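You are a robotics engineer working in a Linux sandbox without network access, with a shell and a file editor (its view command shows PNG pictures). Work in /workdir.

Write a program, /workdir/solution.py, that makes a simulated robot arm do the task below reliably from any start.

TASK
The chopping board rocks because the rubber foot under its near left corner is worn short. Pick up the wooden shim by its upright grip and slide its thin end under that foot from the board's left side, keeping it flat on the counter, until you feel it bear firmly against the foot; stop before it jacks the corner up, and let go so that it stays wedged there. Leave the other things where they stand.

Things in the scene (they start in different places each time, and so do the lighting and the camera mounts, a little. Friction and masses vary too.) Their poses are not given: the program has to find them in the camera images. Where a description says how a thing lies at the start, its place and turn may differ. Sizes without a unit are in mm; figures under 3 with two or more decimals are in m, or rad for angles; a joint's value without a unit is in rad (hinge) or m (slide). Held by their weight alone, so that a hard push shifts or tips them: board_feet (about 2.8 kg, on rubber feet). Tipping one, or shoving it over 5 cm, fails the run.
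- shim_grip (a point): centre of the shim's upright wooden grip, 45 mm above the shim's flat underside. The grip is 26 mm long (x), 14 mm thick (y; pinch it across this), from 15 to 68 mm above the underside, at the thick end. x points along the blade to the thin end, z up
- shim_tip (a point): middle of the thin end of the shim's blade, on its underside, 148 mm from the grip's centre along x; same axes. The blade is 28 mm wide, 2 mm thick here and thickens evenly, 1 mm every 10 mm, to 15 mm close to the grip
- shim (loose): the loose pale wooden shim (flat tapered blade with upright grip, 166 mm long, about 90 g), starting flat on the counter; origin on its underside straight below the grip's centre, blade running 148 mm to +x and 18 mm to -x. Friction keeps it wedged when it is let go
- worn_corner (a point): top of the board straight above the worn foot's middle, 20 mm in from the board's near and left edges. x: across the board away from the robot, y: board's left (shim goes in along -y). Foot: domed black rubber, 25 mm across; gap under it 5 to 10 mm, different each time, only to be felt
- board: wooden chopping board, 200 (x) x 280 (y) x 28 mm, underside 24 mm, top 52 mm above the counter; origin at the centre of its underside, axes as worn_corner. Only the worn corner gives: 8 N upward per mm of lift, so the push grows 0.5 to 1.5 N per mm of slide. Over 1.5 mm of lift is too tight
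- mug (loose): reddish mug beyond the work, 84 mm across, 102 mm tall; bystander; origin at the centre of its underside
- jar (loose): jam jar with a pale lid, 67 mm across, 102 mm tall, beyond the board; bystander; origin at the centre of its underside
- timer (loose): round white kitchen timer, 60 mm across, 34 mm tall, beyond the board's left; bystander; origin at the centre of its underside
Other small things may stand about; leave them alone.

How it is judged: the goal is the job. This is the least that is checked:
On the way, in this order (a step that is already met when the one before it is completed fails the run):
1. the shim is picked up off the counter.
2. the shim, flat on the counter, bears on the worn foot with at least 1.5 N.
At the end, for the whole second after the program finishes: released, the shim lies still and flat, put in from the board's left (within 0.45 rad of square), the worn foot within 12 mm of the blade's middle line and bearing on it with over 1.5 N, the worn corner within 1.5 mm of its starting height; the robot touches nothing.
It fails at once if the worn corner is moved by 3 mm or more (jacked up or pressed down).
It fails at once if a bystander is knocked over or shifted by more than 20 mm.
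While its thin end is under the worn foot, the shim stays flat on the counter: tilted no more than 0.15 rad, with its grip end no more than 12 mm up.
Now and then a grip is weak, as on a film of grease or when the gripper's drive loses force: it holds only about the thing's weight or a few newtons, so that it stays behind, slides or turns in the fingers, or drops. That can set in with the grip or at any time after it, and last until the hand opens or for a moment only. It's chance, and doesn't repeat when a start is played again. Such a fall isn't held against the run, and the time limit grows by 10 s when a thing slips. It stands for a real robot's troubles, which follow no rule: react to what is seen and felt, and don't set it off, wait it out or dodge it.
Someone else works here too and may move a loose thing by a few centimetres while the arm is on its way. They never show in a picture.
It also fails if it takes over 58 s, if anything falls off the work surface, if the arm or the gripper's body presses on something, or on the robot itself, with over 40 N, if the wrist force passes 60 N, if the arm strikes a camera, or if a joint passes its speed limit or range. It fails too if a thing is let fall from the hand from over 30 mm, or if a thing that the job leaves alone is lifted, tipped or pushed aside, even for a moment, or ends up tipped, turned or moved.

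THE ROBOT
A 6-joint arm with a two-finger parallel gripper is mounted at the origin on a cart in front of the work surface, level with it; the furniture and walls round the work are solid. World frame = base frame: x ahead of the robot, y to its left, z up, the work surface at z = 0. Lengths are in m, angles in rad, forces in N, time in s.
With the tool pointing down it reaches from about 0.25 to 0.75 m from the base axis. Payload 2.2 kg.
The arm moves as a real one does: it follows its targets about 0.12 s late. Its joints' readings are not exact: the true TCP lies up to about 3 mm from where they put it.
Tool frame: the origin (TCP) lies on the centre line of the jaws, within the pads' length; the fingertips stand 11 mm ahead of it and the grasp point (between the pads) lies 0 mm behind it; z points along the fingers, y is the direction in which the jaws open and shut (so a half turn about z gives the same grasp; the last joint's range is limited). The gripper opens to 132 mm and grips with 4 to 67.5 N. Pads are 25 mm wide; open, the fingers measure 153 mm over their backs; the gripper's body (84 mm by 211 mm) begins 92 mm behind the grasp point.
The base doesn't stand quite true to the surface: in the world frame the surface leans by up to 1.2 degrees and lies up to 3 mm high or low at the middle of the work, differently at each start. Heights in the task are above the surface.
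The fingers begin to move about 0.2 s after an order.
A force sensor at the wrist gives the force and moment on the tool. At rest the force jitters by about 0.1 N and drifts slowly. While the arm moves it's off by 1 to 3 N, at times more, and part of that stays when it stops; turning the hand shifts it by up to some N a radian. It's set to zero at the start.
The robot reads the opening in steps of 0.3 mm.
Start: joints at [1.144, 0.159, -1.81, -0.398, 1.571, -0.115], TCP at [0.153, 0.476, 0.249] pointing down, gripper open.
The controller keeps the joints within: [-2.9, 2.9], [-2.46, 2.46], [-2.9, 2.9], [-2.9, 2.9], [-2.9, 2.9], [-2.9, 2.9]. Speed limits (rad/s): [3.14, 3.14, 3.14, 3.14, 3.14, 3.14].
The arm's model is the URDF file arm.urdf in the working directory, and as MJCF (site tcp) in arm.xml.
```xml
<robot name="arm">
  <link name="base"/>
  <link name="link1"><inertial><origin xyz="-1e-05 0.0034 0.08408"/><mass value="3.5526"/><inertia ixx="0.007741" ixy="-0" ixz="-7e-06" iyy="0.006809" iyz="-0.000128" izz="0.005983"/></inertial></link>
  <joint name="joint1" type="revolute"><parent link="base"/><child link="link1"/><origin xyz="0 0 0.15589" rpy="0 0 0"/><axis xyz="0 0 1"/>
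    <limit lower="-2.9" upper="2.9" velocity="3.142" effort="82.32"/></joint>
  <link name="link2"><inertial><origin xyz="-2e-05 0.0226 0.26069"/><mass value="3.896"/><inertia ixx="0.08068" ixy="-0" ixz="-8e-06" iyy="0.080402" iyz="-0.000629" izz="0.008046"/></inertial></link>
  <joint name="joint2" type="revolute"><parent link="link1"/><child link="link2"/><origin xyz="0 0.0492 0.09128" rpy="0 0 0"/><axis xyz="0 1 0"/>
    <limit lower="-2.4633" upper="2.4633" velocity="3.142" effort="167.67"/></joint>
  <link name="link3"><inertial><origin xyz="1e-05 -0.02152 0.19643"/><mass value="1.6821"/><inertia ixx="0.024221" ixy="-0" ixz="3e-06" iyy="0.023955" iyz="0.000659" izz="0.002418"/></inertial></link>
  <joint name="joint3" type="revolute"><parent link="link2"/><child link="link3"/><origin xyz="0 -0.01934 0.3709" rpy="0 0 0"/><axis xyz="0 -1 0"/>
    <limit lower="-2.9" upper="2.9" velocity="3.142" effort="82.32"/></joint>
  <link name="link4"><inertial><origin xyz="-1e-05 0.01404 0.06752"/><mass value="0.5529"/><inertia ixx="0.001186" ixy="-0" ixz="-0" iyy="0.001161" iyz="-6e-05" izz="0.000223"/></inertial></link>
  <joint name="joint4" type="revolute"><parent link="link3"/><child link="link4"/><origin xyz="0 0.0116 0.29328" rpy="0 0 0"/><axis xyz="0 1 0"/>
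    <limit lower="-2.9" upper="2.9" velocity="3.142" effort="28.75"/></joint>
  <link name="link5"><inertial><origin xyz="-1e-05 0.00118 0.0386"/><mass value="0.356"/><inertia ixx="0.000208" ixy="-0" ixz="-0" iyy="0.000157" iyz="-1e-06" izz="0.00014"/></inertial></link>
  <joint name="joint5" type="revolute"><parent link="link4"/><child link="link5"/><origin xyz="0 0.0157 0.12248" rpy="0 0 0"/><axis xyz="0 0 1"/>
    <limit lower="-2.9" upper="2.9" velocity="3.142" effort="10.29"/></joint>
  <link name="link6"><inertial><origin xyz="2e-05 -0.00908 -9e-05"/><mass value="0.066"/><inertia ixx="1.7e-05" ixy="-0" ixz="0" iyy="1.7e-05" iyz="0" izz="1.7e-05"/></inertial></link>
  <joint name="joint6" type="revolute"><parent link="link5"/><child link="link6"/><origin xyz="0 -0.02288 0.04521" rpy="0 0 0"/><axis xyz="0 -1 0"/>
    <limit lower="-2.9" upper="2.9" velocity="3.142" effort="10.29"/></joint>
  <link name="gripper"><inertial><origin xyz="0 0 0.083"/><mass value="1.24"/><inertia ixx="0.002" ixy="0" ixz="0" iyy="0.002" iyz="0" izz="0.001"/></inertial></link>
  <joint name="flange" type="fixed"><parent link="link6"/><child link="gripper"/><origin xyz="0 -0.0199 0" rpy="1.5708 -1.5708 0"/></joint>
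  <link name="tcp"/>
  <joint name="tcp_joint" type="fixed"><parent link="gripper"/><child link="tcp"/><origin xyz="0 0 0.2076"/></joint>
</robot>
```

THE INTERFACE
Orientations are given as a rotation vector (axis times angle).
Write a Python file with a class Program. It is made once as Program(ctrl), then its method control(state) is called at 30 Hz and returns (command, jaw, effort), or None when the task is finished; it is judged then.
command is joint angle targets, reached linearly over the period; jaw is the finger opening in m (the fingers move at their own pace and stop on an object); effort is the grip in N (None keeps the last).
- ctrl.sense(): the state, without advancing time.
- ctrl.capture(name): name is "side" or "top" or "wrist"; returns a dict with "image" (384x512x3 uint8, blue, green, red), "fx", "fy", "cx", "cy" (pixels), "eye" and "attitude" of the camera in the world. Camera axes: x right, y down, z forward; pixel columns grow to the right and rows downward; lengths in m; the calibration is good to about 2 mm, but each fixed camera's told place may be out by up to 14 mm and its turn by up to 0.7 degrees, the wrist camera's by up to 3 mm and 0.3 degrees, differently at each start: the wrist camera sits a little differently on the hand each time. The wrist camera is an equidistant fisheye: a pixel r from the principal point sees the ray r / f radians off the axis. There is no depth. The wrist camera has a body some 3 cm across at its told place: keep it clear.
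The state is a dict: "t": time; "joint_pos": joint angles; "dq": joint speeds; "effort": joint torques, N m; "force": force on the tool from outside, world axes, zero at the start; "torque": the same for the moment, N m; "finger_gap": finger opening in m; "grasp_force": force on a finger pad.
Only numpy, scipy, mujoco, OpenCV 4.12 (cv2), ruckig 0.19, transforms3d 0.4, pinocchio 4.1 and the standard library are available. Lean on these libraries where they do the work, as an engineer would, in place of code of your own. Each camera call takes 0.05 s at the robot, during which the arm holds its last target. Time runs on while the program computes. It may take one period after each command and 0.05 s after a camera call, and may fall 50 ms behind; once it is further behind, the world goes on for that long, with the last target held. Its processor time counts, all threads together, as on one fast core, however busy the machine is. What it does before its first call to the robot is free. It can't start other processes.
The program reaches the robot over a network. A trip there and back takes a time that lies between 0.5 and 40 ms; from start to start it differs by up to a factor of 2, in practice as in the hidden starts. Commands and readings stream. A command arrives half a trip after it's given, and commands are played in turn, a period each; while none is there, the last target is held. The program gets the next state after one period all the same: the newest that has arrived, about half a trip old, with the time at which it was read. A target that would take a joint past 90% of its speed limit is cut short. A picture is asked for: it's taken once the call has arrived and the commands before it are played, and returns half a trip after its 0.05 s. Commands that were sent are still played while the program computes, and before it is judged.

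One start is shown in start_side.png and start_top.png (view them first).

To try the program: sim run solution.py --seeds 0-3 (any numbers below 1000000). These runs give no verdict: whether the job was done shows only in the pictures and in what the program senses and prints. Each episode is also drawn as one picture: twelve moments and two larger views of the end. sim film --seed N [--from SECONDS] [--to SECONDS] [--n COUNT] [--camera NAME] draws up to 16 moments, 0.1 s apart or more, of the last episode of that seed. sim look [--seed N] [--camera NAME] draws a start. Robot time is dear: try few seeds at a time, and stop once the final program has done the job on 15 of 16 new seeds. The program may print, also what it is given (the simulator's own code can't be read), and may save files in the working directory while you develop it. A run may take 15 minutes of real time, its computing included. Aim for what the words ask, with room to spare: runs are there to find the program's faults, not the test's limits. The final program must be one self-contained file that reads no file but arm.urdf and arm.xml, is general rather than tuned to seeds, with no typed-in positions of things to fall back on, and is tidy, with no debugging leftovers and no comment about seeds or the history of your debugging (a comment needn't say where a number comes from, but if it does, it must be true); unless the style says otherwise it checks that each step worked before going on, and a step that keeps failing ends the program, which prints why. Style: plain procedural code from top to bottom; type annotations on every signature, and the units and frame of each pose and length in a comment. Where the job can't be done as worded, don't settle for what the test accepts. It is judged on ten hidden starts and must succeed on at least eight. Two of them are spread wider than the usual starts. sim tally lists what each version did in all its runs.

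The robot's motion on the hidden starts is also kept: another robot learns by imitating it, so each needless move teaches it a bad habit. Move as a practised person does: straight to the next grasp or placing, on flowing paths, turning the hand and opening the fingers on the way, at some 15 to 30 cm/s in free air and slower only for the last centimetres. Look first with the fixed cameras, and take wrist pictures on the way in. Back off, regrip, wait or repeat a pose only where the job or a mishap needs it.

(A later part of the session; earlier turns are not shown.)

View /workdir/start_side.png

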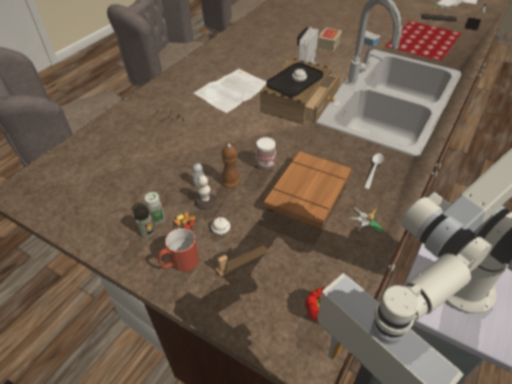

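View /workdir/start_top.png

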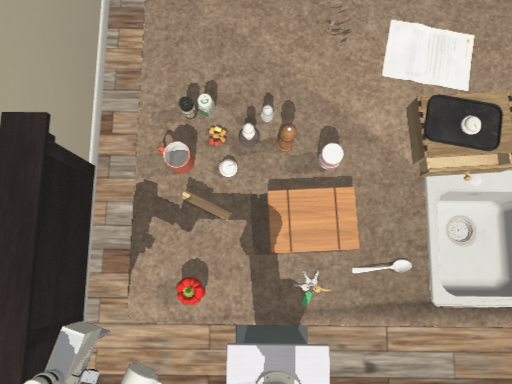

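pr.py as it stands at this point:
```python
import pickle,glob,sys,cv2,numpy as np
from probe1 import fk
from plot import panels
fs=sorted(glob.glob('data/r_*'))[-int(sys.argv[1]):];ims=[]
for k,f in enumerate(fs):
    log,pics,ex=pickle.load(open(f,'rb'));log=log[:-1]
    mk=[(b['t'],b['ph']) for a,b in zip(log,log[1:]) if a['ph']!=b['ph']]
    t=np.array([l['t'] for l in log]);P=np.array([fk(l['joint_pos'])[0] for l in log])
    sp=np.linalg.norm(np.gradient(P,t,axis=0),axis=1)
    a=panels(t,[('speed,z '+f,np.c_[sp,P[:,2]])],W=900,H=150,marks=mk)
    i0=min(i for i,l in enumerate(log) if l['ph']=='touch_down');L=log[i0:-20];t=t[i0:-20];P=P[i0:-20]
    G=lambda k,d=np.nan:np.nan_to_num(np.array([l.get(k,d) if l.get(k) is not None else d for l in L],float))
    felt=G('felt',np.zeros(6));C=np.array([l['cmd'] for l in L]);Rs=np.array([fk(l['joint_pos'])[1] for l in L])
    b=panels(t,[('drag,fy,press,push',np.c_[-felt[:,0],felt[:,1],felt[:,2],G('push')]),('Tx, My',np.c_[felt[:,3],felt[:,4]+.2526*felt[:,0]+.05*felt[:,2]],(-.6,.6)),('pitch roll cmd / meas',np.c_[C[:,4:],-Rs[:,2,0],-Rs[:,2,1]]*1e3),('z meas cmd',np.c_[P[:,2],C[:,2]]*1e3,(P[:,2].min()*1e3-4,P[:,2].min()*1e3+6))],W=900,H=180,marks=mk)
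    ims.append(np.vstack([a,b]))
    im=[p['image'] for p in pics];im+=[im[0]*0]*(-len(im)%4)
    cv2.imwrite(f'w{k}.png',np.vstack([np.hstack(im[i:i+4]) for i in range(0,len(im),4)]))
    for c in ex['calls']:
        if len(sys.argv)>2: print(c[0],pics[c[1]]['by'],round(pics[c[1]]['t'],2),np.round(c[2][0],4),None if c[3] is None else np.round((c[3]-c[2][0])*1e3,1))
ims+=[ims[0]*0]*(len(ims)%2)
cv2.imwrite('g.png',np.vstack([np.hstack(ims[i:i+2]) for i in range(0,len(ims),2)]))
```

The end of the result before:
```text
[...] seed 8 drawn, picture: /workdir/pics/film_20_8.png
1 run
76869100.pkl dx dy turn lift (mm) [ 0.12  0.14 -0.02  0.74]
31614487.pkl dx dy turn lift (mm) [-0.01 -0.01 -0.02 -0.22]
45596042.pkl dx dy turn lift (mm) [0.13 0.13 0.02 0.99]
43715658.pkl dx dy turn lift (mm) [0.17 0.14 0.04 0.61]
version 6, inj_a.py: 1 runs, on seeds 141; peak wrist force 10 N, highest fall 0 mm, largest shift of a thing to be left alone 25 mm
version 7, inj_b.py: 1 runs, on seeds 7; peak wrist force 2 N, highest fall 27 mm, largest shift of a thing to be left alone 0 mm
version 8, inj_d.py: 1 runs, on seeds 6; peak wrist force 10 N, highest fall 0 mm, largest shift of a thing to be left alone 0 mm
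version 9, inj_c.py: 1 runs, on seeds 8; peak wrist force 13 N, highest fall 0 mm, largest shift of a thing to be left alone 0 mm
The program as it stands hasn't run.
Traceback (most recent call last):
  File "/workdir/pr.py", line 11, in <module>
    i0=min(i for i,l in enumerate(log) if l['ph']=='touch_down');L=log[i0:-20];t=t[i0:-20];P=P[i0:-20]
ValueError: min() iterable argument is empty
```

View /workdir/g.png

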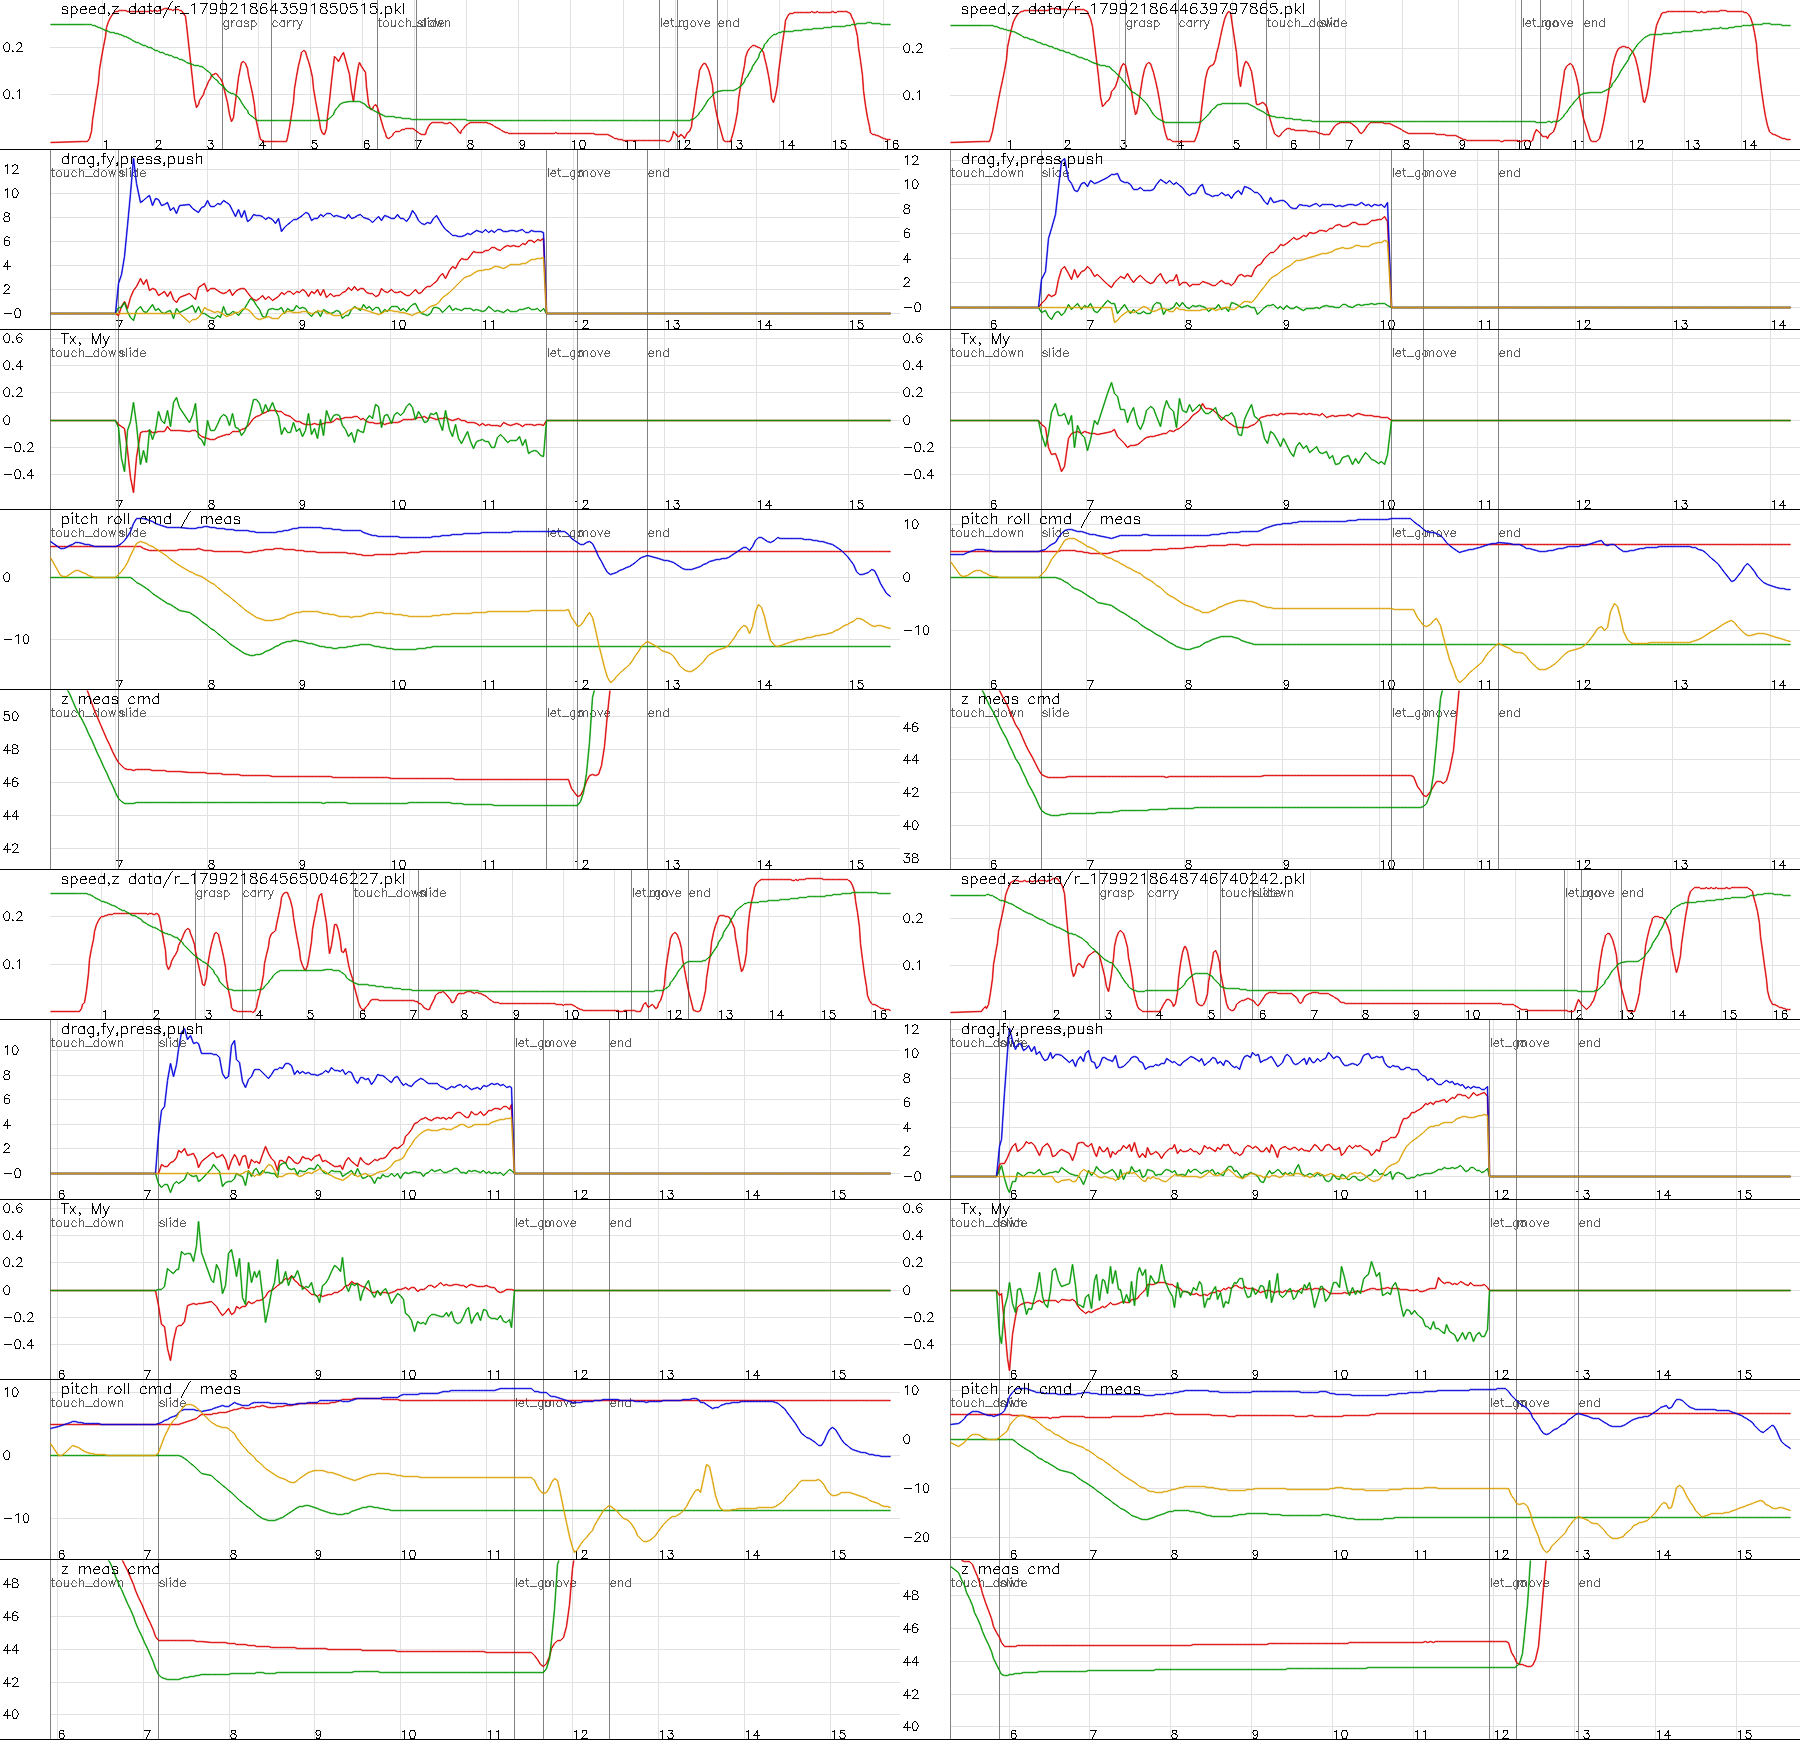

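```bash
cd /workdir; sed -i "s/i0=min(i for i,l in enumerate(log) if l\['ph'\]=='touch_down')/i0=min(i for i,l in enumerate(log) if l['ph']=='carry')/; s/('drag,fy,press,push',np.c_\[-felt\[:,0\],felt\[:,1\],felt\[:,2\],G('push')\])/('drag,fy,press,push,grasp\/5',np.c_[-felt[:,0],felt[:,1],felt[:,2],G('push'),G('grasp_force')\/5])/" pr.py; sed -i '1a import numpy;numpy.set_printoptions(suppress=True)' pr.py; python3 pr.py 4 v
```

View /workdir/g.png

View /workdir/w1.png

View /workdir/w0.png

```text
fit_shim look_for_shim 2.58 [ 0.6275  0.2426  0.     -1.5524] [  1.8   1.2   0.  -19.6]
fit_shim look_for_shim 3.27 [ 0.6273  0.2459  0.     -1.572 ] [ 1.3 -1.5  0.   7.7]
fit_shim grasp 4.14 [ 0.6295  0.2443  0.     -1.565 ] [-0.9  0.3  0.   5.5]
fit_shim look_for_shim 5.49 [ 0.628   0.2312  0.0001 -1.5571] [ 0.5 18.4  0.  -1.1]
fit_shim look_for_shim 6.91 [ 0.6258  0.2455  0.0001 -1.5082] [  2.   -0.2   0.  -50.1]
fit_shim look_for_shim 7.46 [ 0.6278  0.2453  0.0001 -1.5582] [ 0.   0.3  0.  -1.6]
fit_shim grasp 8.33 [ 0.6281  0.2454  0.0002 -1.5597] [-0.7  0.6  0.   5.5]
fit_shim carry 9.72 [ 0.6274  0.246   0.0002 -1.5541] [-0.1  0.   0.   5.3]
fit_shim carry 10.37 [ 0.6274  0.246   0.0002 -1.5541] [-0.2 -0.2  0.   4.9]
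fit_foot look_at_corner 11.78 [ 0.5062  0.151   0.0017 -1.7024] [ 2.2 -2.6  0.   2.3]
fit_shim look_for_shim 13.98 [ 0.5242  0.2752 -0.0049 -1.7018] [ 1.1 -1.6  0.1 -6.8]
fit_shim grasp 14.77 [ 0.5255  0.2735 -0.0048 -1.7088] [-1.2 -0.4  0.1  5.8]
fit_shim check_wedge 19.32 [ 0.5204  0.2328 -0.005  -1.6989] [-0.  -1.3  0.  -0.9]
fit_foot check_wedge 19.32 [ 0.5084  0.1485 -0.0047 -1.7024] [-0.7  2.8  0.   2.2]
fit_shim look_for_shim 2.31 [ 0.5688  0.4183  0.     -1.2749] [  1.2   0.4   4.6 -22.4]
fit_shim look_for_shim 2.86 [ 0.5701  0.4187  0.0046 -1.2972] [ 0.2 -0.5  0.   0.7]
fit_shim grasp 3.81 [ 0.5706  0.4185  0.0046 -1.2967] [ 1.  -0.1 -0.   0.3]
fit_shim carry 5.03 [ 0.5716  0.4183  0.0046 -1.2964] [ -2.6   6.4 -22.6  -5.4]
fit_shim look_for_shim 6.38 [ 0.5281  0.327   0.0046 -1.7198] None
fit_shim look_for_shim 7.39 [ 0.5292  0.3329  0.0046 -1.7198] None
fit_shim look_for_shim 8.82 [ 0.5273  0.3332  0.0046 -1.7198] None
fit_shim look_for_shim 10.45 [ 0.5276  0.3352  0.0046 -1.7198] None
fit_shim look_for_shim 12.08 [ 0.5276  0.3352  0.0046 -1.7198] None
fit_shim look_for_shim 2.35 [ 0.5638  0.2779  0.     -1.4142] [ 1.2 -0.4  5.4 -4. ]
fit_shim look_for_shim 2.89 [ 0.5651  0.2775  0.0054 -1.4182] [-0.1 -0.3  0.4  1.9]
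fit_shim grasp 3.83 [ 0.5661  0.2765  0.0058 -1.4188] [-1.1  1.  -0.8  4.5]
fit_shim carry 4.67 [ 0.5651  0.2775  0.005  -1.4143] [ 0.2  0.1  0.  -0.1]
fit_shim carry 5.32 [ 0.5651  0.2775  0.005  -1.4143] [ 0.1  0.1 -0.   0.7]
fit_foot look_at_corner 7.16 [ 0.4317  0.0326  0.0065 -1.6142] [0.  1.  0.  0.4]
fit_shim look_for_shim 7.64 [ 0.4384  0.1838  0.0007 -1.6144] [ 0.7 -0.2  0.1 -5.1]
fit_shim grasp 8.39 [ 0.4394  0.1835  0.0008 -1.6197] [-1.   0.2  0.1  7.4]
fit_shim look_for_shim 13.91 [ 0.4318  0.099  -0.0031 -1.7124] [  3.3  -1.1   0.  -25.2]
fit_shim grasp 14.76 [ 0.4344  0.097  -0.0031 -1.7397] [-1.9  0.2  0.  -2.9]
fit_shim carry 16.18 [ 0.4325  0.0972 -0.0031 -1.7426] [-0.1 -4.8  9.7  3.5]
fit_shim look_for_shim 17.23 [ 0.4458  0.2113 -0.0031 -1.6562] [-0.   3.6 10.1  0. ]
fit_shim grasp 18.01 [ 0.4458  0.2149  0.007  -1.6562] [-1.3  0.1 -0.2  6. ]
fit_shim check_wedge 25.73 [ 0.4377  0.0898  0.0065 -1.6474] [ 0.1 -0.3  0.  -1.7]
fit_foot check_wedge 25.73 [ 0.4317  0.0336  0.0068 -1.6142] [-0.7  1.1  0.  -1.2]
fit_shim look_for_shim 2.36 [ 0.5211  0.3389  0.     -2.0211] [-2.4 -0.9 -7.8 23.4]
fit_shim look_for_shim 3.01 [ 0.5186  0.338  -0.0078 -1.9977] [0.1 2.3 8.  3.5]
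fit_shim grasp 3.89 [ 0.5191  0.3403  0.0001 -1.9944] [ 0.7 -0.8  0.4 -4.6]
fit_shim carry 4.51 [ 0.5198  0.3395  0.0005 -1.999 ] [ 1.7  3.4 -9.7  3.3]
fit_shim look_for_shim 5.78 [ 0.4876  0.3252  0.0005 -1.7219] [  1.1  -1.6  -0.1 -21.6]
fit_shim grasp 6.42 [ 0.4897  0.3223  0.0005 -1.7463] [ 1.2  0.9  0.  -4.5]
fit_shim carry 7.0 [ 0.4909  0.3233  0.0005 -1.7508] [  0.8   4.  -28.3   4.1]
fit_shim look_for_shim 8.07 [ 0.5061  0.3217  0.0005 -1.8591] [ 0.   2.3  3.5 -2.2]
fit_shim look_for_shim 9.48 [ 0.5108  0.3224  0.004  -1.9113] [  1.4  -0.8  -2.4 -21.1]
fit_shim look_for_shim 10.07 [ 0.5122  0.3217  0.0016 -1.9324] [-0.1 -0.3 -0.8  0.9]
fit_shim grasp 11.02 [ 0.5125  0.3218  0.0008 -1.932 ] [ 0.7 -1.  -0.1 -3.6]
fit_shim carry 11.63 [ 0.5132  0.3208  0.0006 -1.9356] [ 0.  -0.   0.1 -0.1]
fit_shim carry 12.28 [ 0.5132  0.3208  0.0006 -1.9356] [-0.   0.   0.1  0. ]
fit_foot look_at_corner 13.7 [ 0.4748  0.1131  0.0011 -1.4711] [ 1.3 -0.7  0.  14.1]
fit_shim check_wedge 19.85 [ 0.4716  0.1756  0.0012 -1.4677] [-0.6 -0.3  0.   0.2]
fit_foot check_wedge 19.85 [ 0.4761  0.1124  0.0011 -1.4711] [-0.7  1.  -0.  11.9]
```

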